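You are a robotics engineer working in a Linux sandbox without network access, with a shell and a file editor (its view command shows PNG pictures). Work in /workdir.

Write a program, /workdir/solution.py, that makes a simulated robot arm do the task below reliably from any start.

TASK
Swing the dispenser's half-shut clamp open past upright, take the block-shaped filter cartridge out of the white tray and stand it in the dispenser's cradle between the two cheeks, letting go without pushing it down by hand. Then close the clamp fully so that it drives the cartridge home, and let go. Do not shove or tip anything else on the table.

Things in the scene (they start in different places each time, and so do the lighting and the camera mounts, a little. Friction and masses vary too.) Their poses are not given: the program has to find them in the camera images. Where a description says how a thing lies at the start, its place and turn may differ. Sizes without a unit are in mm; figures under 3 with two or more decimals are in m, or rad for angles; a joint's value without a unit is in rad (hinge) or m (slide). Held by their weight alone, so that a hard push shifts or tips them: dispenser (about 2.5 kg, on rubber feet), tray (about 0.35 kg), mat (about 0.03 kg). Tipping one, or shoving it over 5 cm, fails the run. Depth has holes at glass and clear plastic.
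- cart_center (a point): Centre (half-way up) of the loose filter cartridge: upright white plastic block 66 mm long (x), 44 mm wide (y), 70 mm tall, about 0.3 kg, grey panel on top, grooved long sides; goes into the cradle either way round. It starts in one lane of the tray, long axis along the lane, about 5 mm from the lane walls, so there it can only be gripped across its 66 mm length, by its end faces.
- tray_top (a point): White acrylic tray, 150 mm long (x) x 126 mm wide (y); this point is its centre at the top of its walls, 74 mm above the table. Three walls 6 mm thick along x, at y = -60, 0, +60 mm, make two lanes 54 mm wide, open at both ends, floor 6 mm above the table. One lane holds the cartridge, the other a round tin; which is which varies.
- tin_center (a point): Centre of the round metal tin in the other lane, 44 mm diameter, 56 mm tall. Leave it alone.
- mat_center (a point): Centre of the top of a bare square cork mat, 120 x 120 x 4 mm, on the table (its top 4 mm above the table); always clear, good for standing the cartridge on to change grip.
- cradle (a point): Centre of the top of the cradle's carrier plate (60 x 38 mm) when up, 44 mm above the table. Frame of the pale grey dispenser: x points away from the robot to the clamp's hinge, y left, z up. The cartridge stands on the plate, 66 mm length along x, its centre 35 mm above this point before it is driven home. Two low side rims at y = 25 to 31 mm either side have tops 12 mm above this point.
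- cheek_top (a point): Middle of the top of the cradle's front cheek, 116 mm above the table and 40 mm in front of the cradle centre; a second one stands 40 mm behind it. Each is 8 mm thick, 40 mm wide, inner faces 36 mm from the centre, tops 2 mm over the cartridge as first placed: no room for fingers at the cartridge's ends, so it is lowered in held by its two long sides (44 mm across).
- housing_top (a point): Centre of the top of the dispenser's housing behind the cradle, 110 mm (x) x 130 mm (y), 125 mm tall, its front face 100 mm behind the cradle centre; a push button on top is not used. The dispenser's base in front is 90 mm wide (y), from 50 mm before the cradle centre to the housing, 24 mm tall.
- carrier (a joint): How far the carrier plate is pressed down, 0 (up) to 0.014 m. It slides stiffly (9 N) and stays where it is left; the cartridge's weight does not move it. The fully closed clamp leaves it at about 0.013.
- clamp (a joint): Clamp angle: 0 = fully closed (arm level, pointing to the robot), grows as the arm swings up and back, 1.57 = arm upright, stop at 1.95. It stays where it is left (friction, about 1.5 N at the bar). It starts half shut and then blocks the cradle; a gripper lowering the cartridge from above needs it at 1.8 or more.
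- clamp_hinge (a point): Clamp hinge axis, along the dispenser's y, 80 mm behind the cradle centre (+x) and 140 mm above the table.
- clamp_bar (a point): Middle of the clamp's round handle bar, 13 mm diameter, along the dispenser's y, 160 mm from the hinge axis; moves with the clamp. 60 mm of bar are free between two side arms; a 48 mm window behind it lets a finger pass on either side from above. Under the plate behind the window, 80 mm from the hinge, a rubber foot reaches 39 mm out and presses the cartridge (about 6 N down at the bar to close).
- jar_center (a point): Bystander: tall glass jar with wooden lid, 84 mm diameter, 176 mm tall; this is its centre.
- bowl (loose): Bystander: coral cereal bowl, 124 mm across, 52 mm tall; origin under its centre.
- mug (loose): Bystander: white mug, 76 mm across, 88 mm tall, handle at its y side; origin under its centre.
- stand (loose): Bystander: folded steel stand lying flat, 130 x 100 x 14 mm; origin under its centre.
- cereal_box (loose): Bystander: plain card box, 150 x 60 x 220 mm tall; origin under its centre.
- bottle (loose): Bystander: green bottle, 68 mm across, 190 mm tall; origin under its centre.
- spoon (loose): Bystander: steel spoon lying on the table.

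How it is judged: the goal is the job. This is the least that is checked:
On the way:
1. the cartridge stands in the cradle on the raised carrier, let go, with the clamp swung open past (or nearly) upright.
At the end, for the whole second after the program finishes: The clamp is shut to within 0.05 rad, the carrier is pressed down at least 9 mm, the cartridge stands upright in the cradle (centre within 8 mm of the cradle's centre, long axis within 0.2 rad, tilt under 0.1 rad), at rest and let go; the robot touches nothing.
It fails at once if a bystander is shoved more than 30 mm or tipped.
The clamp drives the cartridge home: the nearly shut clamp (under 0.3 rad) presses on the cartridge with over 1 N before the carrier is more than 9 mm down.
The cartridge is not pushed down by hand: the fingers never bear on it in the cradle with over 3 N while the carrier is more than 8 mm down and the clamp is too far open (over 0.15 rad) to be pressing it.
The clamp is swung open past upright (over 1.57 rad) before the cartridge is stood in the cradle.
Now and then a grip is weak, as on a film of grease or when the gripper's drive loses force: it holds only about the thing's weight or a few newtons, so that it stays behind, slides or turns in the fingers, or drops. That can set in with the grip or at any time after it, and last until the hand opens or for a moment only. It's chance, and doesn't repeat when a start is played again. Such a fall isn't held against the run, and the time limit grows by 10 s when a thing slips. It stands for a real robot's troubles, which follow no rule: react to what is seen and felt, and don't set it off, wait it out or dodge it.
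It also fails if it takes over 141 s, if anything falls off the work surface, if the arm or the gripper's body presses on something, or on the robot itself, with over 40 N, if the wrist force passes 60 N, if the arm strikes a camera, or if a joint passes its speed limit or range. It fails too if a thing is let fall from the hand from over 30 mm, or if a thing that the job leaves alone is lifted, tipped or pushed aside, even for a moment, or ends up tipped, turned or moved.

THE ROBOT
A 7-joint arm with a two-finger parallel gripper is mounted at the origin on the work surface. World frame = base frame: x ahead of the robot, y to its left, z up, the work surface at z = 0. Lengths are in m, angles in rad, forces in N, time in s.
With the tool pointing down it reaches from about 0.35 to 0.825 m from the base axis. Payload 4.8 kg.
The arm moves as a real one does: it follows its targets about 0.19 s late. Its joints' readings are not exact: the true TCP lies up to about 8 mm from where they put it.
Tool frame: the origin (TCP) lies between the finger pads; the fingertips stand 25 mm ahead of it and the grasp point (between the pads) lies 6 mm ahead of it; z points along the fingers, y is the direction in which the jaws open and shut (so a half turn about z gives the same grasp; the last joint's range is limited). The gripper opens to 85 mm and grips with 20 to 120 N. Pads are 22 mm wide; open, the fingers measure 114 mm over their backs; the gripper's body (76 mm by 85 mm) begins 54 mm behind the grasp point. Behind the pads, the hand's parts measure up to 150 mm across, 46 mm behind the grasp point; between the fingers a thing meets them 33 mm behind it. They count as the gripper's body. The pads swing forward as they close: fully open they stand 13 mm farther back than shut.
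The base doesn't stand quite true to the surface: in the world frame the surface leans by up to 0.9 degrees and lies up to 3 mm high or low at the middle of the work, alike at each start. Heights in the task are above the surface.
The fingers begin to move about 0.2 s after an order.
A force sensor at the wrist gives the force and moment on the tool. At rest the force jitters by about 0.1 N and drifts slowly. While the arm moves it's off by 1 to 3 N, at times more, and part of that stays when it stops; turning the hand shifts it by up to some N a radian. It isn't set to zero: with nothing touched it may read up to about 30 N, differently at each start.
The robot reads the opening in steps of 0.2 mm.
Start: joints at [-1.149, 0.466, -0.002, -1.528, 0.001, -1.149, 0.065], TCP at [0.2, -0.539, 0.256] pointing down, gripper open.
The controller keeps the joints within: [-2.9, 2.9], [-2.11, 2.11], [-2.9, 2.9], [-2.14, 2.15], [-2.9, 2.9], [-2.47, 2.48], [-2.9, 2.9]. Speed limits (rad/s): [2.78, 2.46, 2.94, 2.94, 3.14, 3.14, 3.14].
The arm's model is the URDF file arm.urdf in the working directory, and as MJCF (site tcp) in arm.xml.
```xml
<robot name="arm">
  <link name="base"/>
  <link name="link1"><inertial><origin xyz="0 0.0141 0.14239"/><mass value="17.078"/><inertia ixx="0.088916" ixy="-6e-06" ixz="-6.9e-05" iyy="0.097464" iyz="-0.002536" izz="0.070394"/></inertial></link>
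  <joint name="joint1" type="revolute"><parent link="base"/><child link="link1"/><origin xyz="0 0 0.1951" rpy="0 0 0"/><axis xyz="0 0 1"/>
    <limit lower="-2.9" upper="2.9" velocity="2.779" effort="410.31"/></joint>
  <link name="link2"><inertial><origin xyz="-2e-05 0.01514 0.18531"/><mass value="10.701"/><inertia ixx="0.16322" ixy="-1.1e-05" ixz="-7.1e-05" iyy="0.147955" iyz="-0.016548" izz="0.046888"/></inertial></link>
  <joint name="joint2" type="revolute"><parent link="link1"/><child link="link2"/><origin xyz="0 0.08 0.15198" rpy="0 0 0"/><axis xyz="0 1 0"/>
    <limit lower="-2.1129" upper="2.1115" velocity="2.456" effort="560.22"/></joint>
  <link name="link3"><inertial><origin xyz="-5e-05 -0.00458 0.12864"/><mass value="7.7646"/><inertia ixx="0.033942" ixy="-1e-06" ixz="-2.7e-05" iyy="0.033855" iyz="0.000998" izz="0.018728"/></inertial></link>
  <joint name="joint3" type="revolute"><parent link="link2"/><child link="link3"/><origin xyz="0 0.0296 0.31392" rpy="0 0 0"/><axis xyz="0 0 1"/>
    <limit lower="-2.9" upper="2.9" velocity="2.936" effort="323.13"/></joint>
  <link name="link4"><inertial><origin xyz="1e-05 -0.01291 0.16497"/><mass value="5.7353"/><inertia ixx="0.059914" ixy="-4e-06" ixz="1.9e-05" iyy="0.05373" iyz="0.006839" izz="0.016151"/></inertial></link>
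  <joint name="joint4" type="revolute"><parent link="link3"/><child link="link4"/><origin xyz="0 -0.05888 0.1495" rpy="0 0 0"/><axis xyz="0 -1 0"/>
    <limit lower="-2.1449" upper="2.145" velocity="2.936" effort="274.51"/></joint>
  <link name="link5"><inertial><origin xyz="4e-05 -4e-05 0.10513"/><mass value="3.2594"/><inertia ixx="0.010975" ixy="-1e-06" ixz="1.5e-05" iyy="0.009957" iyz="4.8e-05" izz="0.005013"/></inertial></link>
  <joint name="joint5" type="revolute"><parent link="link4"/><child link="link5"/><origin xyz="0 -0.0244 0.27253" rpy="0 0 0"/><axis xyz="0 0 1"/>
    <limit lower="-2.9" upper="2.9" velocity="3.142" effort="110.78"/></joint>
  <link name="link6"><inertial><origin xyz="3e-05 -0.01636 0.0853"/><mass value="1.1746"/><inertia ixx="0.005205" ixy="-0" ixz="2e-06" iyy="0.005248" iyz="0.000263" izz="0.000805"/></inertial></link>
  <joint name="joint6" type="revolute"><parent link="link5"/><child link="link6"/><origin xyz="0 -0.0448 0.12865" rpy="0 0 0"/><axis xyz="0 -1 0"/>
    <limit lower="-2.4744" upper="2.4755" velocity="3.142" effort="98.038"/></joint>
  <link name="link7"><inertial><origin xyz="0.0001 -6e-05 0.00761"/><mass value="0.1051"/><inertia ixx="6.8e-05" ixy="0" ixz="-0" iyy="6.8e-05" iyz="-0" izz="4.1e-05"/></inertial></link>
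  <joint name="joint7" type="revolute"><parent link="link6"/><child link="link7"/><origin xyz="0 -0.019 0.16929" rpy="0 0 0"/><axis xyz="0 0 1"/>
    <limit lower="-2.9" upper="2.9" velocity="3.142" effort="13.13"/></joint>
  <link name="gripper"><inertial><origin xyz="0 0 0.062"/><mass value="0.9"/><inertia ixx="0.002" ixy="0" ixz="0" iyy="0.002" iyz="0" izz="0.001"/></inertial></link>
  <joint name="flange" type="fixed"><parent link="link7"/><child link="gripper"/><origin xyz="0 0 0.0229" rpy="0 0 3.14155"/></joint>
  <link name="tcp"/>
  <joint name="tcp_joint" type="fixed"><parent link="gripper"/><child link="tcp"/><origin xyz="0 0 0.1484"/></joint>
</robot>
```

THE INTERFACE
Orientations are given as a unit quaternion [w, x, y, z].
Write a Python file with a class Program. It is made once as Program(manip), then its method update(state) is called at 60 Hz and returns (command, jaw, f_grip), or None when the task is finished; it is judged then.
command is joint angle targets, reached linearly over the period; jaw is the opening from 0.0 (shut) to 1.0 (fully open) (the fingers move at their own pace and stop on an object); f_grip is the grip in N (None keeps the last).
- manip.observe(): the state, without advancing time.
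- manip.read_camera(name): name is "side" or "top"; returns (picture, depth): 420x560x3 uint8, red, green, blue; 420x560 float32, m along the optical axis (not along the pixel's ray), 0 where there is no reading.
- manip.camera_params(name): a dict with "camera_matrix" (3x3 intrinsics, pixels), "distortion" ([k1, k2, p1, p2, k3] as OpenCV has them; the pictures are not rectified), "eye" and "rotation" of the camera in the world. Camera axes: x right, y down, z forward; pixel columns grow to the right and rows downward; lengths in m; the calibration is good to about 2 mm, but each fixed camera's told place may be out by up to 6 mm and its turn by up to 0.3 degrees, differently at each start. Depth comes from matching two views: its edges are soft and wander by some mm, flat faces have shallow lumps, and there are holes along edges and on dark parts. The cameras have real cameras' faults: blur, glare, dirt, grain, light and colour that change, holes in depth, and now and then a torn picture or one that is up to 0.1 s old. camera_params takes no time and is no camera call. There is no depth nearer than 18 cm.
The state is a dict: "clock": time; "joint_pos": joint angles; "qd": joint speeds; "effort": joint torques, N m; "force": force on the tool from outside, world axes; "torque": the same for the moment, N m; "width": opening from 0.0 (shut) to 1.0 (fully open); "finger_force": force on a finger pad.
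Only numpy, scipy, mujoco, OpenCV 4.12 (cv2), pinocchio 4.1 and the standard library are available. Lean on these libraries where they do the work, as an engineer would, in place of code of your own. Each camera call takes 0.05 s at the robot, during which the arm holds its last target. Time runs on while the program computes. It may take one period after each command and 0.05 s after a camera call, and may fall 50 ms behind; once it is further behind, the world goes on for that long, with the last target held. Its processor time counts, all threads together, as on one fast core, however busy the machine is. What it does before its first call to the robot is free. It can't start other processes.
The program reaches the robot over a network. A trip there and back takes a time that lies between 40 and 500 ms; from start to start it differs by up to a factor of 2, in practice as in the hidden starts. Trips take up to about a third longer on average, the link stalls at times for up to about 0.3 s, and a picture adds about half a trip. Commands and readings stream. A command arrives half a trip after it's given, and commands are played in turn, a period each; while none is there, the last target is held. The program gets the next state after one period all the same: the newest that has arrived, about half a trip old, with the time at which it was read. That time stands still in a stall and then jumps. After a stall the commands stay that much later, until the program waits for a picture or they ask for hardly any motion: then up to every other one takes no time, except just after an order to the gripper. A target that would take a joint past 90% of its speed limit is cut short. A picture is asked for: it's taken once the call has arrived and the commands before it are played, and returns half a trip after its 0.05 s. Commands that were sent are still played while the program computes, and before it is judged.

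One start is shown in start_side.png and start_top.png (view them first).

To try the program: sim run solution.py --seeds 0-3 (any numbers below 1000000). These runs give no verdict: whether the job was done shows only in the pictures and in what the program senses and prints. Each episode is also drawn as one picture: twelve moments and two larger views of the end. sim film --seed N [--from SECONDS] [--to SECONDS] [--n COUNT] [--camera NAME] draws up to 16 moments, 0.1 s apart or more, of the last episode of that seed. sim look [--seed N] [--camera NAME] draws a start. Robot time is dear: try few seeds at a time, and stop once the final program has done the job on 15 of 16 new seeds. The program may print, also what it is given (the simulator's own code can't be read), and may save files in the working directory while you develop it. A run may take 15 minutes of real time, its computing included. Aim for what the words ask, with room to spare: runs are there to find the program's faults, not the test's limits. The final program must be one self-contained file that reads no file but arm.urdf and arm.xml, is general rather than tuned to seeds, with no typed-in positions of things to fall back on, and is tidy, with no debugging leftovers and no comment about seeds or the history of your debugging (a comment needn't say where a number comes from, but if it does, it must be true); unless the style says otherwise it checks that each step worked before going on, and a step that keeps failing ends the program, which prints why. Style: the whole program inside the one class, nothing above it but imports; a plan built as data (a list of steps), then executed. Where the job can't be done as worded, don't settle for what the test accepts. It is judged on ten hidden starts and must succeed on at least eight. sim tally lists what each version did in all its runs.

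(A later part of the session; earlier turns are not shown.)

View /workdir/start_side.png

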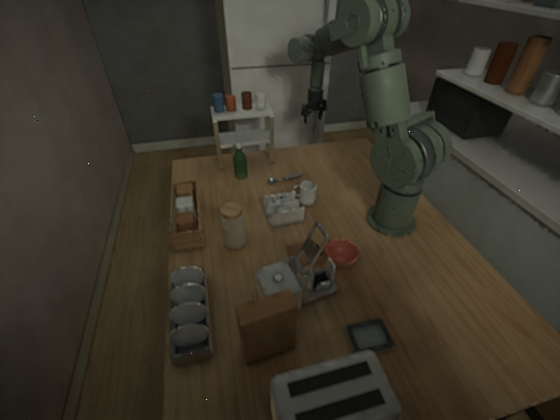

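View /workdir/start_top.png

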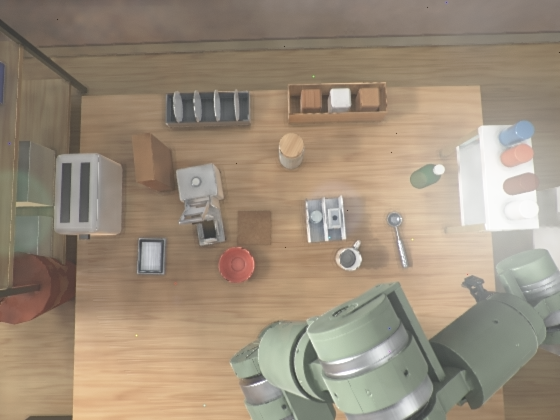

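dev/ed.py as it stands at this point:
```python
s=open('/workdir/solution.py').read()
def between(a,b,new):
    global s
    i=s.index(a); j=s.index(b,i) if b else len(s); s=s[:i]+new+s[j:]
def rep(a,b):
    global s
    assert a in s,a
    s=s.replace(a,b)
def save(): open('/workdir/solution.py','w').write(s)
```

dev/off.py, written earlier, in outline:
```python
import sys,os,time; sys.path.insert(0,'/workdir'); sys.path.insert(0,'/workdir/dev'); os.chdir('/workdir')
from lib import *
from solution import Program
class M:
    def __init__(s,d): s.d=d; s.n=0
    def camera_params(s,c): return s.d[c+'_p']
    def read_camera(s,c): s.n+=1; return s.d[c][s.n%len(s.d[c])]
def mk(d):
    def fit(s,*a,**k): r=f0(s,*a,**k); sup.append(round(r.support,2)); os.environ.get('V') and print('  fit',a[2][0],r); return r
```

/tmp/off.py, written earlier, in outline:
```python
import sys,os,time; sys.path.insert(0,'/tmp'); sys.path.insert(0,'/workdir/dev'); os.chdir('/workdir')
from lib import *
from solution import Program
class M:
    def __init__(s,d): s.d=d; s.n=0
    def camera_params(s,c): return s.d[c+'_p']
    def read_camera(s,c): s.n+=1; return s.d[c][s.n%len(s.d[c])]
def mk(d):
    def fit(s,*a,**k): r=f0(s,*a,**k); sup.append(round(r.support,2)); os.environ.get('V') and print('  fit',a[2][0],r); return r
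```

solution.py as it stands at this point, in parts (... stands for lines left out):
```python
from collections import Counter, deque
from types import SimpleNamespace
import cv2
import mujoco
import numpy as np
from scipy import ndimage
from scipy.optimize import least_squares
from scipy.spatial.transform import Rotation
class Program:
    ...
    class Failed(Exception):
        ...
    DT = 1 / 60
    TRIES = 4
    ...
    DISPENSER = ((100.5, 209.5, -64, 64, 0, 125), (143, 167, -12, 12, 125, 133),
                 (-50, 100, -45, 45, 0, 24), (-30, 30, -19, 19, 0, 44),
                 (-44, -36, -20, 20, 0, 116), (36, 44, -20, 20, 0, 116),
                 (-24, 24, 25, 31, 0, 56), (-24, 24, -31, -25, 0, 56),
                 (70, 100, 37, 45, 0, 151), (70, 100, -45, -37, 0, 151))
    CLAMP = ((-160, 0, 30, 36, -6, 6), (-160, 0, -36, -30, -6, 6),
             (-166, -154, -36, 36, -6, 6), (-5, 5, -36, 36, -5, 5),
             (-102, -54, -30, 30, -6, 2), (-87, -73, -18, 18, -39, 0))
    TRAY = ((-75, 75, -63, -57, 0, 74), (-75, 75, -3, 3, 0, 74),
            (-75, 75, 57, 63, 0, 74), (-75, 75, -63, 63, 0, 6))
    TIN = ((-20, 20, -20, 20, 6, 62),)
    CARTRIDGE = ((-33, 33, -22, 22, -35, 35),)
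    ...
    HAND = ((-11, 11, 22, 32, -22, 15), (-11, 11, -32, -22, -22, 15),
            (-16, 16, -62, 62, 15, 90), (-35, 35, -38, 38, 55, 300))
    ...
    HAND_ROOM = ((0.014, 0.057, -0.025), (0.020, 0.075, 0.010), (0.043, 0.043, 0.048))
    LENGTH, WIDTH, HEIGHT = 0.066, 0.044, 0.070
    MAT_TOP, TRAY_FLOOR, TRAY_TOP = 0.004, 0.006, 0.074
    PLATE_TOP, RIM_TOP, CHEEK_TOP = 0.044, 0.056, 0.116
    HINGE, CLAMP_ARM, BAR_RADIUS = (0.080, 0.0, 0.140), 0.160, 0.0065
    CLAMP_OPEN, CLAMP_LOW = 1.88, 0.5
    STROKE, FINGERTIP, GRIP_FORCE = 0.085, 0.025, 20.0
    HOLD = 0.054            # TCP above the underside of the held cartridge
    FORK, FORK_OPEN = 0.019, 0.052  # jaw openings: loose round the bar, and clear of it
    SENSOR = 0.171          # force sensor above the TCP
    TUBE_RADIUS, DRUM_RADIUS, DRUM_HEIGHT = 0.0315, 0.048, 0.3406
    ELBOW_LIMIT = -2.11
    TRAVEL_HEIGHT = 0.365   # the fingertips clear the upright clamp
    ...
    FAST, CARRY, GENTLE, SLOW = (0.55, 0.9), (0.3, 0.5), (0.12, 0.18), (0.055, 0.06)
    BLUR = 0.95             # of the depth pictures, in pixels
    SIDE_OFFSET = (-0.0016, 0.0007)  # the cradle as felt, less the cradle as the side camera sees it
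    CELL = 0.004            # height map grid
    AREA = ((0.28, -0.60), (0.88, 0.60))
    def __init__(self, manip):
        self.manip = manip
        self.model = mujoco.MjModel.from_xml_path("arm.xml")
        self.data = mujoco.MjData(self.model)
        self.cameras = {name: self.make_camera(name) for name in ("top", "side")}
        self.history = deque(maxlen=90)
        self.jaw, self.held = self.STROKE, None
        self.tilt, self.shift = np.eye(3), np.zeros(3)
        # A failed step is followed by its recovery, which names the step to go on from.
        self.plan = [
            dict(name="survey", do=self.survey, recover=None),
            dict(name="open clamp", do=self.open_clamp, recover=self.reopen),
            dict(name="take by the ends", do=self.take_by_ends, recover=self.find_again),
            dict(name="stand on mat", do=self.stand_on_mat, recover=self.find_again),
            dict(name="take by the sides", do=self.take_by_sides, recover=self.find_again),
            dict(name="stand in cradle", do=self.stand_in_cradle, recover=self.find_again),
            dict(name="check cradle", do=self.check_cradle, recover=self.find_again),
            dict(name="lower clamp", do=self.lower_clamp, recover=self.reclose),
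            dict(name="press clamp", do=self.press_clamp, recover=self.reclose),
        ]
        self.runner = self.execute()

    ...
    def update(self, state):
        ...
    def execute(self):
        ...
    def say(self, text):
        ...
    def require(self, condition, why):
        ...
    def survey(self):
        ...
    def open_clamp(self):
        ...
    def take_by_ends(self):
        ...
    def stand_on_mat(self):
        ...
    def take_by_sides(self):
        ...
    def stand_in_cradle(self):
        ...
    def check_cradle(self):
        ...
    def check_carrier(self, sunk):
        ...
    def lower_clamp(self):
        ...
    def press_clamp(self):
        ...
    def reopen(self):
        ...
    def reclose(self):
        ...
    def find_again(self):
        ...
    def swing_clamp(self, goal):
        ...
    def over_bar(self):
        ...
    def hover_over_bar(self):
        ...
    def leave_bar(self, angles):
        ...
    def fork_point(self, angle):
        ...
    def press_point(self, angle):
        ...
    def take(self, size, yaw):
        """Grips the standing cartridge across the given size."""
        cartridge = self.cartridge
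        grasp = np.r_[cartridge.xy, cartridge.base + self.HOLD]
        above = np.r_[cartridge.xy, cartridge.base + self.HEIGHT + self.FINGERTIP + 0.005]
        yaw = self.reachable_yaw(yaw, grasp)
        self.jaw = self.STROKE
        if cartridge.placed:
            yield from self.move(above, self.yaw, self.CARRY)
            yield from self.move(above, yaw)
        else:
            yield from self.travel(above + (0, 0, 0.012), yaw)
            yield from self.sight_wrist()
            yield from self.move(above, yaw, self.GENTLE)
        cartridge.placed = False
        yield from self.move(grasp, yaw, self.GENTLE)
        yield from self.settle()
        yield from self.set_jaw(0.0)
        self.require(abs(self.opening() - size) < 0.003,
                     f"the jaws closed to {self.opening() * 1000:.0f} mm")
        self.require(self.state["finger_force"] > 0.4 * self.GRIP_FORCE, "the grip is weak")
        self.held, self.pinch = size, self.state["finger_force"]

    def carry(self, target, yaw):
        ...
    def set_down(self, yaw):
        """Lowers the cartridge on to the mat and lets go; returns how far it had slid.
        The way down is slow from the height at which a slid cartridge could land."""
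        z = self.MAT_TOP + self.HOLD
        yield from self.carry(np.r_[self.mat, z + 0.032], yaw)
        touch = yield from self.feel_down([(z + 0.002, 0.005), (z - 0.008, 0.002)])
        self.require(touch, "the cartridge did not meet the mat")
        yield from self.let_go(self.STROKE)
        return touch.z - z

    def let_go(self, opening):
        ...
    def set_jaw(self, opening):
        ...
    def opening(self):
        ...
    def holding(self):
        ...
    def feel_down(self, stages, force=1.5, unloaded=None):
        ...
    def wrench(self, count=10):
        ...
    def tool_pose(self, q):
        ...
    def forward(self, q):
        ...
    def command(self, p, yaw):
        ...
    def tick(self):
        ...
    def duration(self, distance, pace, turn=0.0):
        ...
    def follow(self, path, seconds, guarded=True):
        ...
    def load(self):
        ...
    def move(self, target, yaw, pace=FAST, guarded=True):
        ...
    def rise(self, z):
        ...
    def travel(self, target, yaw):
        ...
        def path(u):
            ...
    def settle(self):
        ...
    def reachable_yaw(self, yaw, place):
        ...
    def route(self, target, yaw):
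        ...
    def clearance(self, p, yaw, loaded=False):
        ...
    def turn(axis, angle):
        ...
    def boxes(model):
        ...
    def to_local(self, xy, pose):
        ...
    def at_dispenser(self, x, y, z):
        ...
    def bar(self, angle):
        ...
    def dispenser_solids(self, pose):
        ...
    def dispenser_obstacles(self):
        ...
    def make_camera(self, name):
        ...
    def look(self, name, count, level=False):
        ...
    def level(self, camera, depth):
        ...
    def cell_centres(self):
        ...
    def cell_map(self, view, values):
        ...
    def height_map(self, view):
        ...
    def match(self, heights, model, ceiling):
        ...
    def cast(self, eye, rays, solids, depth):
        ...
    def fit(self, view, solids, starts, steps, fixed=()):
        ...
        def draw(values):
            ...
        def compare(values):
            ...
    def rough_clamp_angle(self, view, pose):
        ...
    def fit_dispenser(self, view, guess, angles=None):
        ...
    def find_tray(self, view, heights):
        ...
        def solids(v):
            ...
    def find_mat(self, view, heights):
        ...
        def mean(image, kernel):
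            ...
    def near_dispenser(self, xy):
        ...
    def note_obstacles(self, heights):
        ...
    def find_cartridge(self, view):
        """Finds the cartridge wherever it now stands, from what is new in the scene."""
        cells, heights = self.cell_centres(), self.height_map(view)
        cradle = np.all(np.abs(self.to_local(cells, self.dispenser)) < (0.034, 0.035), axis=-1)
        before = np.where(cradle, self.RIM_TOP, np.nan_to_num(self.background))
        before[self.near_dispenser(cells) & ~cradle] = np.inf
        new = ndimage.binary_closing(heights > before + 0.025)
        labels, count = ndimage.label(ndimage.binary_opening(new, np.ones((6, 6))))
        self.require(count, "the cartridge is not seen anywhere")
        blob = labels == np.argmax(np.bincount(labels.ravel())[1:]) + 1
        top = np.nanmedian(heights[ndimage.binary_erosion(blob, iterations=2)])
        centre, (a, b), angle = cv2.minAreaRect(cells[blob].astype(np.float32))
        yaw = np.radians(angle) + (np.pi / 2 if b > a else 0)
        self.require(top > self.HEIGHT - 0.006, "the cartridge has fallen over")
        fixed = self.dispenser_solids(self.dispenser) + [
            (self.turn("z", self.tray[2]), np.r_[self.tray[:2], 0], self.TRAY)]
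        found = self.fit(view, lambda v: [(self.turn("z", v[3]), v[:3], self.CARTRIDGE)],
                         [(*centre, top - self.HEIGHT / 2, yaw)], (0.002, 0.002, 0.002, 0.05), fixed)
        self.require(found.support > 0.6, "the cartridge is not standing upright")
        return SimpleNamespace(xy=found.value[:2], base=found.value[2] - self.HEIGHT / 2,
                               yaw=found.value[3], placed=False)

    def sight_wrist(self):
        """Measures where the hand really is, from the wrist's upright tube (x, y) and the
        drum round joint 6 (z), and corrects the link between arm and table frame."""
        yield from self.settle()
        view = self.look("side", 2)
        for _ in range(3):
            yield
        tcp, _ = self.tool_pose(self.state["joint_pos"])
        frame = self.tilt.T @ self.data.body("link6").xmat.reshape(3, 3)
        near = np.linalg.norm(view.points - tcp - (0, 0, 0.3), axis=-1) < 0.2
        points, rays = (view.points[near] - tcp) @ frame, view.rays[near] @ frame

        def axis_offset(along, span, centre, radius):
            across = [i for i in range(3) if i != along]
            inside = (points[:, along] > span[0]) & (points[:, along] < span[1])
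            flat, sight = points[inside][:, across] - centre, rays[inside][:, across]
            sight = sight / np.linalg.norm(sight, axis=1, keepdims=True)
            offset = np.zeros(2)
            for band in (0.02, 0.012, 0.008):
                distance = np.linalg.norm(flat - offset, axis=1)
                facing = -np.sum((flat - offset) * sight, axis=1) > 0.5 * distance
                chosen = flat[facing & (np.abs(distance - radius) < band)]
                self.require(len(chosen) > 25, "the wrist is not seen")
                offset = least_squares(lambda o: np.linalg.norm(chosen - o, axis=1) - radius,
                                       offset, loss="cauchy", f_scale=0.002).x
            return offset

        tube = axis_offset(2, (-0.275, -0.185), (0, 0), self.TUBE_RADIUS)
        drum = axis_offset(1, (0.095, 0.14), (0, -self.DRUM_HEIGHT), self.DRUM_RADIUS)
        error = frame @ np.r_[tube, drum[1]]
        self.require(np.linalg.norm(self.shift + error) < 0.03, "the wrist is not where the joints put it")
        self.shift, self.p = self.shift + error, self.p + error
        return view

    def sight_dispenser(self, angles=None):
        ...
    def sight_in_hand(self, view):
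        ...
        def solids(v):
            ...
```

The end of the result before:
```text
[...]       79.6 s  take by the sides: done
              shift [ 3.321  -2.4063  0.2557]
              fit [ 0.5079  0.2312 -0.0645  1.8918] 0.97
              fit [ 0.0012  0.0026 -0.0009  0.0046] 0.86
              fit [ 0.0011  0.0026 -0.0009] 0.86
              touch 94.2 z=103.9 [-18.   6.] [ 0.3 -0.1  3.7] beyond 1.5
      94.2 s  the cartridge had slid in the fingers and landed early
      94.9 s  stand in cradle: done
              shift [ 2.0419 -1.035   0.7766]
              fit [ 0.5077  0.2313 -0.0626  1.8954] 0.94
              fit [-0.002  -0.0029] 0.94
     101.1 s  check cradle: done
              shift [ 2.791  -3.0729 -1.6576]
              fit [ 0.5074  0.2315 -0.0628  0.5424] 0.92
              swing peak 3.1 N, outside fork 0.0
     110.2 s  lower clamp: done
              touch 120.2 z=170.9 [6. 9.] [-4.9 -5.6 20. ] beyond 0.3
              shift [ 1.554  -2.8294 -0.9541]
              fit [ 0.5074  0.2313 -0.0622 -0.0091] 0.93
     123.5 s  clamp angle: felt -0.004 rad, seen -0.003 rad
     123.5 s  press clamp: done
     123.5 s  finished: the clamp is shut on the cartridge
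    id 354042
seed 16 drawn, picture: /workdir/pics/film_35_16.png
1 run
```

```bash
cd /workdir/dev; python - <<'E'
from ed import *
rep("(z + 0.002, 0.005)","(z + 0.002, 0.004)")
between('        self.require(found.support > 0.6, "the cartridge is not standing upright")',"    def sight_wrist",'''        self.require(found.support > 0.6 and self.panel_seen(view, found.value[:2]),
                     "the cartridge is not standing upright")
        base = found.value[2] - self.HEIGHT / 2
        if base < 2.5 * self.TRAY_FLOOR:
            base = np.clip(base, 0, self.TRAY_FLOOR)
        return SimpleNamespace(xy=found.value[:2], base=base, yaw=found.value[3], placed=False)

    def panel_seen(self, view, xy):
        """Whether the face on top has the panel's dark spot in its middle."""
        shade = view.pictures.mean(axis=(0, 3))
        radius = np.linalg.norm(view.points[..., :2] - xy, axis=-1)
        return shade[radius < 0.01].min(initial=255) < 0.85 * np.median(shade[radius < 0.025])

''')
rep("""        self.jaw, self.held = self.STROKE, None
""","""        self.jaw = self.STROKE
        self.held, self.pinch = None, 0.0  # size of what is gripped, and the pad force on it
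""")
rep("""        self.tilt, self.shift = np.eye(3), np.zeros(3)
""","""        self.tilt, self.shift = np.eye(3), np.zeros(3)  # link between arm and table frame
""")
save()
E
python - <<'E'
from off import *
for i in range(8):
    p=mk(load(i)); v=p.look('top',3); c=p.find_cartridge(v)
    sh=v.pictures.mean(axis=(0,3)); r=np.linalg.norm(v.points[...,:2]-c.xy,axis=-1)
    print((c.xy-p.cartridge.xy)*1000,c.base,(c.yaw-p.cartridge.yaw+1)%np.pi-1,sh[r<.01].min()/np.median(sh[r<.025]),p.clearance(np.r_[c.xy,.06],c.yaw))
E
cd ..; sed -n 1,480p solution.py; awk 'length>110' solution.py | wc -l
```

```text
[0.6819 0.1776] 0.005747740115201336 0.04916425513474998 0.6970724191063175 0.0
[-0.7265  0.4102] 0.006 -0.02171428433192979 0.38579234972677595 0.0
[-0.0128 -0.6753] 0.006 -0.03980370320395199 0.2841930116472545 0.0
[ 0.7493 -0.9078] 0.004981967243438544 0.019929559228234695 0.29818181818181816 0.0
[-0.1862  0.0165] 0.006 -0.04375756773633288 0.33259842519685034 0.0
[-0.1412  0.1561] 0.006 -0.011621449775577553 0.3499739989599584 0.0
[ 0.1366 -0.0398] 0.006 -0.04867312133751367 0.23140011716461628 0.0
[-0.2806 -0.6689] 0.004763427719465911 -0.03224080146046071 0.3191290824261276 0.0
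from collections import Counter, deque
from types import SimpleNamespace

import cv2
import mujoco
import numpy as np
from scipy import ndimage
from scipy.optimize import least_squares
from scipy.spatial.transform import Rotation


class Program:
    """Opens the dispenser's clamp, loads the filter cartridge and shuts the clamp.

    Positions are in the table frame: the side camera's world frame, levelled so
    that z is the height above the table. Things are found by fitting box models
    to depth pictures. Before each close move the side camera sights the wrist,
    which takes out the errors of the camera's pose and of the joint readings.
    Steps and motions are generators that yield once per control period.
    """

    class Failed(Exception):
        """A step's check did not hold."""

    DT = 1 / 60
    TRIES = 4

    # Models: boxes (x0, x1, y0, y1, z0, z1) in mm, each in its thing's own frame.
    DISPENSER = ((100.5, 209.5, -64, 64, 0, 125), (143, 167, -12, 12, 125, 133),
                 (-50, 100, -45, 45, 0, 24), (-30, 30, -19, 19, 0, 44),
                 (-44, -36, -20, 20, 0, 116), (36, 44, -20, 20, 0, 116),
                 (-24, 24, 25, 31, 0, 56), (-24, 24, -31, -25, 0, 56),
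                 (70, 100, 37, 45, 0, 151), (70, 100, -45, -37, 0, 151))
    CLAMP = ((-160, 0, 30, 36, -6, 6), (-160, 0, -36, -30, -6, 6),
             (-166, -154, -36, 36, -6, 6), (-5, 5, -36, 36, -5, 5),
             (-102, -54, -30, 30, -6, 2), (-87, -73, -18, 18, -39, 0))
    TRAY = ((-75, 75, -63, -57, 0, 74), (-75, 75, -3, 3, 0, 74),
            (-75, 75, 57, 63, 0, 74), (-75, 75, -63, 63, 0, 6))
    TIN = ((-20, 20, -20, 20, 6, 62),)
    CARTRIDGE = ((-33, 33, -22, 22, -35, 35),)
    # The hand about the TCP, z up, with its jaws on the cartridge's long sides.
    HAND = ((-11, 11, 22, 32, -22, 15), (-11, 11, -32, -22, -22, 15),
            (-16, 16, -62, 62, 15, 90), (-35, 35, -38, 38, 55, 300))
    # Room the open hand and a held cartridge take: half x, half y, underside.
    HAND_ROOM = ((0.014, 0.057, -0.025), (0.020, 0.075, 0.010), (0.043, 0.043, 0.048))

    LENGTH, WIDTH, HEIGHT = 0.066, 0.044, 0.070
    MAT_TOP, TRAY_FLOOR, TRAY_TOP = 0.004, 0.006, 0.074
    PLATE_TOP, RIM_TOP, CHEEK_TOP = 0.044, 0.056, 0.116
    HINGE, CLAMP_ARM, BAR_RADIUS = (0.080, 0.0, 0.140), 0.160, 0.0065
    CLAMP_OPEN, CLAMP_LOW = 1.88, 0.5

    STROKE, FINGERTIP, GRIP_FORCE = 0.085, 0.025, 20.0
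    HOLD = 0.054            # TCP above the underside of the held cartridge
    FORK, FORK_OPEN = 0.019, 0.052  # jaw openings: loose round the bar, and clear of it
    SENSOR = 0.171          # force sensor above the TCP
    TUBE_RADIUS, DRUM_RADIUS, DRUM_HEIGHT = 0.0315, 0.048, 0.3406
    ELBOW_LIMIT = -2.11
    TRAVEL_HEIGHT = 0.365   # the fingertips clear the upright clamp
    # Paces: speed, acceleration. The arm strays some mm from its path at the quick ones.
    FAST, CARRY, GENTLE, SLOW = (0.55, 0.9), (0.3, 0.5), (0.12, 0.18), (0.055, 0.06)

    BLUR = 0.95             # of the depth pictures, in pixels
    SIDE_OFFSET = (-0.0016, 0.0007)  # the cradle as felt, less the cradle as the side camera sees it
    CELL = 0.004            # height map grid
    AREA = ((0.28, -0.60), (0.88, 0.60))

    def __init__(self, manip):
        self.manip = manip
        self.model = mujoco.MjModel.from_xml_path("arm.xml")
        self.data = mujoco.MjData(self.model)
        self.cameras = {name: self.make_camera(name) for name in ("top", "side")}
        self.history = deque(maxlen=90)
        self.jaw = self.STROKE
        self.held, self.pinch = None, 0.0  # size of what is gripped, and the pad force on it
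        self.tilt, self.shift = np.eye(3), np.zeros(3)  # link between arm and table frame
        # A failed step is followed by its recovery, which names the step to go on from.
        self.plan = [
            dict(name="survey", do=self.survey, recover=None),
            dict(name="open clamp", do=self.open_clamp, recover=self.reopen),
            dict(name="take by the ends", do=self.take_by_ends, recover=self.find_again),
            dict(name="stand on mat", do=self.stand_on_mat, recover=self.find_again),
            dict(name="take by the sides", do=self.take_by_sides, recover=self.find_again),
            dict(name="stand in cradle", do=self.stand_in_cradle, recover=self.find_again),
            dict(name="check cradle", do=self.check_cradle, recover=self.find_again),
            dict(name="lower clamp", do=self.lower_clamp, recover=self.reclose),
            dict(name="press clamp", do=self.press_clamp, recover=self.reclose),
        ]
        self.runner = self.execute()

    # ------------------------------------------------------------ execution

    def update(self, state):
        self.state = state
        self.history.append(state)
        try:
            next(self.runner)
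        except StopIteration:
            return None
        return self.q.copy(), self.jaw / self.STROKE, self.GRIP_FORCE

    def execute(self):
        self.q = np.array(self.state["joint_pos"])
        self.home, self.force_bias = self.q.copy(), np.array(self.state["force"])
        self.p, self.yaw = self.tool_pose(self.q)
        names = [step["name"] for step in self.plan]
        failures, index, recovering = Counter(), 0, False
        while index < len(self.plan):
            step = self.plan[index]
            try:
                if recovering:
                    index = names.index((yield from step["recover"]()))
                    recovering = False
                else:
                    yield from step["do"]()
                    self.say(f"{step['name']}: done")
                    index += 1
            except self.Failed as why:
                self.say(f"{step['name']}: {why}")
                failures[index] += 1
                if failures[index] == self.TRIES:
                    self.say(f"giving up: '{step['name']}' failed {self.TRIES} times")
                    return
                recovering = step["recover"] is not None
        self.say("finished: the clamp is shut on the cartridge")

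    def say(self, text):
        print(f"{self.state['clock']:6.1f} s  {text}")

    def require(self, condition, why):
        if not condition:
            raise self.Failed(why)

    # ---------------------------------------------------------------- steps

    def survey(self):
        """Finds the dispenser, the tray, the cartridge, the mat and all obstacles."""
        yield
        top, side = self.look("top", 3, level=True), self.look("side", 3, level=True)
        self.tilt = Rotation.from_matrix([top.tilt, side.tilt]).mean().as_matrix()
        self.p, self.yaw = self.tool_pose(self.q)

        guess = self.match(self.height_map(top), self.DISPENSER, ceiling=0.14)
        guess = np.r_[guess, self.rough_clamp_angle(top, guess)]
        from_top = self.fit_dispenser(top, guess)
        from_side = self.fit_dispenser(side, from_top)
        gap = from_side - from_top
        self.require(np.all(np.abs(gap) < (0.025, 0.025, 0.05, 0.1)),
                     "the cameras disagree about the dispenser")
        self.side_bias = np.r_[self.SIDE_OFFSET, -gap[2:] / 2]
        self.dispenser = from_side + self.side_bias
        self.cameras["top"].eye[:2] += self.dispenser[:2] - from_top[:2]
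        top.points[..., :2] += self.dispenser[:2] - from_top[:2]

        heights = self.height_map(top)
        self.find_tray(top, heights)
        self.mat = self.find_mat(top, heights)
        self.note_obstacles(heights)

    def open_clamp(self):
        if self.dispenser[3] < self.CLAMP_OPEN - 0.06:
            yield from self.swing_clamp(self.CLAMP_OPEN)
        self.require(self.dispenser[3] > self.CLAMP_OPEN - 0.06,
                     f"the clamp stands at only {self.dispenser[3]:.2f} rad")

    def take_by_ends(self):
        yield from self.take(self.LENGTH, self.cartridge.yaw + np.pi / 2)

    def stand_on_mat(self):
        """Stands the cartridge on the mat, turned so that both grips have room."""
        spot = np.r_[self.mat, self.MAT_TOP + self.HOLD]
        turns = self.yaw + np.radians(np.arange(-90, 91, 10))
        room = [min(self.clearance(spot, yaw), self.clearance(spot, yaw + np.pi / 2), 0.03)
                - 0.002 * abs(yaw - self.yaw) for yaw in turns]
        yaw = self.reachable_yaw(turns[np.argmax(room)], spot)
        slid = yield from self.set_down(yaw)
        self.require(slid < 0.008, f"the cartridge had slid {slid * 1000:.0f} mm in the fingers")
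        self.cartridge = SimpleNamespace(xy=self.mat, base=self.MAT_TOP, yaw=yaw + np.pi / 2, placed=True)

    def take_by_sides(self):
        yield from self.take(self.WIDTH, self.cartridge.yaw)

    def stand_in_cradle(self):
        """Lowers the cartridge between the cheeks until the plate takes its weight."""
        hover = self.CHEEK_TOP + self.HOLD + 0.040
        target = self.at_dispenser(-0.005, 0, hover)
        yield from self.carry(target, self.reachable_yaw(self.dispenser[2], target))
        self.pinch = self.state["finger_force"]
        view = yield from self.sight_dispenser()
        self.require(self.dispenser[3] > 1.78, "the clamp is no longer open")
        offset, slid = self.sight_in_hand(view)
        yaw = self.reachable_yaw(self.dispenser[2], target)
        cheeks, rims, plate = np.array([self.CHEEK_TOP, self.RIM_TOP, self.PLATE_TOP]) + self.HOLD + slid
        yield from self.move(self.at_dispenser(*-offset, cheeks + 0.005), yaw, self.GENTLE)
        yield from self.settle()
        unloaded, rim_met = self.wrench(), False
        for _ in range(self.TRIES + 1):
            touch = yield from self.feel_down([(cheeks - 0.003, 0.004), (rims + 0.003, 0.018),
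                                               (plate + 0.003, 0.005), (plate - 0.016, 0.002)],
                                              unloaded=unloaded)
            self.require(touch, "the cartridge did not meet the carrier plate")
            aim, axis = self.to_local(self.p[:2], self.dispenser), np.argmax(np.abs(touch.push[:2]))
            if touch.z < plate + 0.003:
                break
            if abs(touch.push[axis]) > touch.push[2]:
                self.say("the cartridge is wedged: moving over")
                aim[axis] += 0.002 * np.sign(touch.push[axis])
            elif touch.z > cheeks - 0.015:
                self.say("the cartridge met a cheek: moving over")
                aim[0] -= 0.003 * np.sign(touch.lever[0])
            elif abs(touch.z - rims) < 0.005 and abs(touch.lever[1]) > 0.012 and not rim_met:
                self.say("the cartridge met a rim: moving over")
                aim[1] -= 0.003 * np.sign(touch.lever[1])
                rim_met = True
            elif touch.push[2] > 3.0:
                self.say("the cartridge had slid in the fingers and landed early")
                break
            else:
                continue
            # A shorter retreat would be lost in the joints' friction.
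            yield from self.move(self.at_dispenser(*aim, touch.z + 0.011), yaw, self.GENTLE)
        else:
            raise self.Failed("the cartridge does not go into the cradle")
        yield from self.let_go(self.STROKE)

    def check_cradle(self):
        yield from self.move(self.p + (0, 0, 0.05), self.yaw, self.GENTLE)
        yield from self.hover_over_bar()
        view = yield from self.sight_dispenser()
        centre = self.PLATE_TOP + self.HEIGHT / 2
        frame = self.turn("z", self.dispenser[2])
        found = self.fit(
            view, lambda v: [(frame, self.at_dispenser(0, v[0], centre + v[1]), self.CARTRIDGE)],
            [(0, dz) for dz in (0, -0.012, 0.012)], (0.002, 0.002),
            fixed=self.dispenser_solids(self.dispenser))
        self.require(found.support > 0.5 and abs(found.value[0]) < 0.008 and found.value[1] < 0.006,
                     "the cartridge is not seen standing in the cradle")
        self.check_carrier(-found.value[1])

    def check_carrier(self, sunk):
        if sunk > 0.006:
            self.say(f"warning: the carrier is already {sunk * 1000:.0f} mm down and cannot be raised")

    def lower_clamp(self):
        if self.dispenser[3] > self.CLAMP_LOW + 0.12:
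            yield from self.swing_clamp(self.CLAMP_LOW)
        self.require(self.dispenser[3] <= self.CLAMP_LOW + 0.12,
                     f"the clamp still stands at {self.dispenser[3]:.2f} rad")

    def press_clamp(self):
        """Presses the bar down with the shut fingertips until the clamp meets its stop."""
        start = max(self.dispenser[3], 0.1) + 0.14
        above = self.press_point(start)
        yield from self.rise(above[2] + 0.005)
        self.jaw = 0.0
        yield from self.move(np.r_[above[:2], self.p[2]], self.reachable_yaw(self.dispenser[2], above))
        yield from self.move(above, self.yaw, self.GENTLE)
        yield from self.settle()
        unloaded = self.wrench()
        for first, last, pace in ((start, 0.19, self.GENTLE), (0.19, 0.025, self.SLOW)):
            yield from self.follow(lambda u: (self.press_point(first + u * (last - first)), self.yaw),
                                   self.duration(abs(last - first) * self.CLAMP_ARM, pace))
        shut = self.press_point(0.0)[2]
        touch = yield from self.feel_down([(shut - 0.007, 0.002)], force=13.0, unloaded=unloaded)
        self.require(touch, "the clamp's stop was not felt")
        yield from self.move(self.p + (0, 0, 0.02), self.yaw, self.GENTLE)
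        yield from self.rise(self.TRAVEL_HEIGHT - 0.08)
        self.dispenser[3] = (touch.z - shut) / self.CLAMP_ARM
        felt = self.dispenser[3]
        yield from self.sight_dispenser()
        self.say(f"clamp angle: felt {felt:.3f} rad, seen {self.dispenser[3]:.3f} rad")
        self.require(felt < 0.035 and self.dispenser[3] < 0.05, "the clamp is not shut")

    # ----------------------------------------------------------- recoveries

    def reopen(self):
        yield from self.leave_bar(np.arange(0, 2.0, 0.1))
        return "open clamp"

    def reclose(self):
        yield from self.leave_bar(np.arange(0, 2.0, 0.1))
        return "lower clamp"

    def find_again(self):
        """Empties the hand, clears the view and looks for the cartridge."""
        if self.held and self.holding():
            yield from self.set_down(self.reachable_yaw(self.yaw, self.mat))
        yield from self.let_go(self.STROKE)
        yield from self.travel(*self.tool_pose(self.home))
        yield from self.settle()
        self.cartridge = self.find_cartridge(self.look("top", 3))
        where = self.to_local(self.cartridge.xy, self.dispenser)
        if np.all(np.abs(where) < 0.008) and self.cartridge.base < self.PLATE_TOP + 0.005:
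            self.check_carrier(self.PLATE_TOP - self.cartridge.base)
            return "lower clamp"
        spot = np.r_[self.cartridge.xy, self.cartridge.base + self.HOLD]
        if self.clearance(spot, self.cartridge.yaw) > 0.004:
            return "take by the sides"
        return "take by the ends"

    # --------------------------------------------------------------- skills

    def swing_clamp(self, goal):
        """Moves the bar to an angle, held loosely so the stiff arm cannot drag the dispenser."""
        if np.linalg.norm(self.p - self.over_bar()) > 0.015:
            yield from self.hover_over_bar()
            yield from self.sight_wrist()
        start, yaw = self.dispenser[3], self.reachable_yaw(self.dispenser[2] + np.pi / 2, self.p)
        yield from self.move(self.fork_point(start), yaw, self.GENTLE)
        yield from self.set_jaw(self.FORK)
        play = self.FORK / 2 - self.BAR_RADIUS
        end = goal + np.sign(goal - start) * play / (self.CLAMP_ARM * np.sin(goal))
        yield from self.follow(lambda u: (self.fork_point(start + u * (end - start)), yaw),
                               self.duration(abs(end - start) * self.CLAMP_ARM, self.GENTLE))
        self.dispenser[3] = goal
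        yield from self.leave_bar(goal + np.linspace(-0.2, 0.2, 5))

    def over_bar(self):
        return self.fork_point(self.dispenser[3]) + (0, 0, 0.055)

    def hover_over_bar(self):
        yield from self.rise(self.TRAVEL_HEIGHT)
        self.jaw = self.FORK_OPEN
        yield from self.travel(self.over_bar(), self.reachable_yaw(self.dispenser[2] + np.pi / 2, self.dispenser))

    def leave_bar(self, angles):
        """Opens the jaws well clear of the bar, rises off it and measures the clamp."""
        yield from self.let_go(self.FORK_OPEN)
        yield from self.move(self.p + (0, 0, 0.055), self.yaw, self.GENTLE)
        yield from self.sight_dispenser(angles)

    def fork_point(self, angle):
        """TCP with the bar between the pads. The pads outrun the bar in height where
        its arc is steep, so their friction helps it along instead of jamming it."""
        return self.bar(angle) + (0, 0, np.interp(angle, (0.4, 1.25), (-0.006, 0.015)))

    def press_point(self, angle):
        """TCP with the shut fingertips on the bar; they outrun it towards the robot."""
        lead = self.turn("z", self.dispenser[2]) @ (0.008 * np.tan(angle) - 0.002, 0, 0)
        return self.bar(angle) + lead + (0, 0, self.BAR_RADIUS + self.FINGERTIP)

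    def take(self, size, yaw):
        """Grips the standing cartridge across the given size."""
        cartridge = self.cartridge
        grasp = np.r_[cartridge.xy, cartridge.base + self.HOLD]
        above = np.r_[cartridge.xy, cartridge.base + self.HEIGHT + self.FINGERTIP + 0.005]
        yaw = self.reachable_yaw(yaw, grasp)
        self.jaw = self.STROKE
        if cartridge.placed:
            yield from self.move(above, self.yaw, self.CARRY)
            yield from self.move(above, yaw)
        else:
            yield from self.travel(above + (0, 0, 0.012), yaw)
            yield from self.sight_wrist()
            yield from self.move(above, yaw, self.GENTLE)
        cartridge.placed = False
        yield from self.move(grasp, yaw, self.GENTLE)
        yield from self.settle()
        yield from self.set_jaw(0.0)
        self.require(abs(self.opening() - size) < 0.003,
                     f"the jaws closed to {self.opening() * 1000:.0f} mm")
        self.require(self.state["finger_force"] > 0.4 * self.GRIP_FORCE, "the grip is weak")
        self.held, self.pinch = size, self.state["finger_force"]

    def carry(self, target, yaw):
        """Lifts, slowly where there is little room, and takes the cartridge to the target."""
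        pace = self.SLOW if self.clearance(self.p, self.yaw, loaded=True) < 0.01 else self.CARRY
        for point, turn in self.route(target, yaw):
            yield from self.move(point, turn, pace)
            pace = self.CARRY

    def set_down(self, yaw):
        """Lowers the cartridge on to the mat and lets go; returns how far it had slid.
        The way down is slow from the height at which a slid cartridge could land."""
        z = self.MAT_TOP + self.HOLD
        yield from self.carry(np.r_[self.mat, z + 0.032], yaw)
        touch = yield from self.feel_down([(z + 0.002, 0.004), (z - 0.008, 0.002)])
        self.require(touch, "the cartridge did not meet the mat")
        yield from self.let_go(self.STROKE)
        return touch.z - z

    def let_go(self, opening):
        self.held = None
        yield from self.set_jaw(opening)

    def set_jaw(self, opening):
        """Orders an opening and waits until the fingers reach it or stop on something."""
        closing = opening < self.opening()
        self.jaw = opening
        for tick in range(150):
            yield
            widths = [state["width"] * self.STROKE for state in list(self.history)[-12:]]
            fresh = self.history[-1]["clock"] - self.history[-12]["clock"] > 0.1
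            gripping = closing and self.state["finger_force"] > 0.4 * self.GRIP_FORCE
            if abs(widths[-1] - opening) < 0.002 or (gripping and fresh and np.ptp(widths) < 0.0005):
                return

    def opening(self):
        return self.state["width"] * self.STROKE

    def holding(self):
        return self.opening() > self.held - 0.005

    def feel_down(self, stages, force=1.5, unloaded=None):
        """Goes down through (height, speed) stages until something is felt, and eases off it.
        A held cartridge that only rubs on something gives way sideways and goes on.

        Returns None, or the touch: the TCP's height, and along the dispenser's axes
        the push on the hand and the place under the hand where it acts.
        """
        if unloaded is None:
            yield from self.settle()
            unloaded = self.wrench()
        floor, speed = stages[-1][0], 0.0
        for _ in range(int(30 / self.DT)):
            reached = self.tool_pose(self.state["joint_pos"])[0][2]
            push = (self.wrench(2) - unloaded)[:3]
            rub = np.linalg.norm(push[:2]) if self.held else 0.0
            if push[2] > force + min(0.7 * rub, 10.0):
                break
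            if reached < floor + 0.001:
                return None
            speed = min(next((v for z, v in stages if self.p[2] > z), stages[-1][1]), speed + 0.02 * self.DT)
            if rub > 2.0 or (self.held and abs(self.state["finger_force"] - self.pinch) > 1.5):
                speed = min(speed, 0.0045)  # it rubs, or has shifted in the fingers and may land early
            aside = 0.002 * self.DT * push[:2] / rub if rub > 2.0 else 0.0
            # The target waits for the readings, so a stalled link cannot drive the arm in deep.
            lowest = max(floor, min(reached - 0.001 - 0.7 * speed, self.p[2]))
            self.command(np.r_[self.p[:2] + aside, max(self.p[2] - speed * self.DT, lowest)], self.yaw)
            yield from self.tick()
        else:
            raise self.Failed("the arm does not follow")
        peak = self.wrench(2) - unloaded
        for lift in np.interp(np.arange(36), (0, 15, 30), (0.002, 0.002, 0.0005)):
            self.command(np.r_[self.p[:2], reached + lift], self.yaw)
            yield
            peak = max(peak, self.wrench(3) - unloaded, key=lambda w: np.linalg.norm(w[:3]))
        frame = self.turn("z", self.dispenser[2])
        push, moment = peak[:3] @ frame, peak[3:] @ frame
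        depth = self.SENSOR + self.HOLD
        lever = np.array([-moment[1] - depth * push[0], moment[0] - depth * push[1]]) / max(push[2], 1.0)
        return SimpleNamespace(z=reached, push=push, lever=lever)

    def wrench(self, count=10):
        return np.mean([np.r_[s["force"], s["torque"]] for s in list(self.history)[-count:]], axis=0)

    # --------------------------------------------------------------- motion

    def tool_pose(self, q):
        position, frame = self.forward(q)
        frame = self.tilt.T @ frame
        yaw = np.arctan2(frame[1, 0], frame[0, 0])
        yaw += 2 * np.pi * np.round((q[0] - q[6] - yaw) / (2 * np.pi))
        return position @ self.tilt + self.shift, yaw

    def forward(self, q):
        self.data.qpos[:] = q
        mujoco.mj_kinematics(self.model, self.data)
        site = self.data.site("tcp")
        return site.xpos.copy(), site.xmat.reshape(3, 3).copy()

    def command(self, p, yaw):
        """Solves for the hand pointing down at p. Joint 3 stays put; if the elbow
        cannot fold far enough, the hand leans as little as it must."""
        position = self.tilt @ (p - self.shift)
        frame = self.tilt @ self.turn("z", yaw) @ np.diag([1.0, -1.0, -1.0])
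        weight = np.array([1, 1, 1, 0.02, 0.02, 0.02])
        q, jacobian = self.q.copy(), np.zeros((6, 7))
        for free in ([0, 1, 3, 4, 5, 6], [0, 1, 4, 5, 6]):
            for _ in range(3):
                now, now_frame = self.forward(q)
                mujoco.mj_comPos(self.model, self.data)
                mujoco.mj_jacSite(self.model, self.data, jacobian[:3], jacobian[3:], 0)
                error = np.r_[position - now, Rotation.from_matrix(frame @ now_frame.T).as_rotvec()]
                q[free] += np.linalg.lstsq(jacobian[:, free] * weight[:, None], error * weight, rcond=None)[0]
            if q[3] >= self.ELBOW_LIMIT:
                break
            q[3] = self.ELBOW_LIMIT
        self.require(np.all(np.abs(q) < self.model.jnt_range[:, 1] - 0.02)
                     and np.abs(q - self.q).max() < 0.045, "the place is out of reach")
6
```

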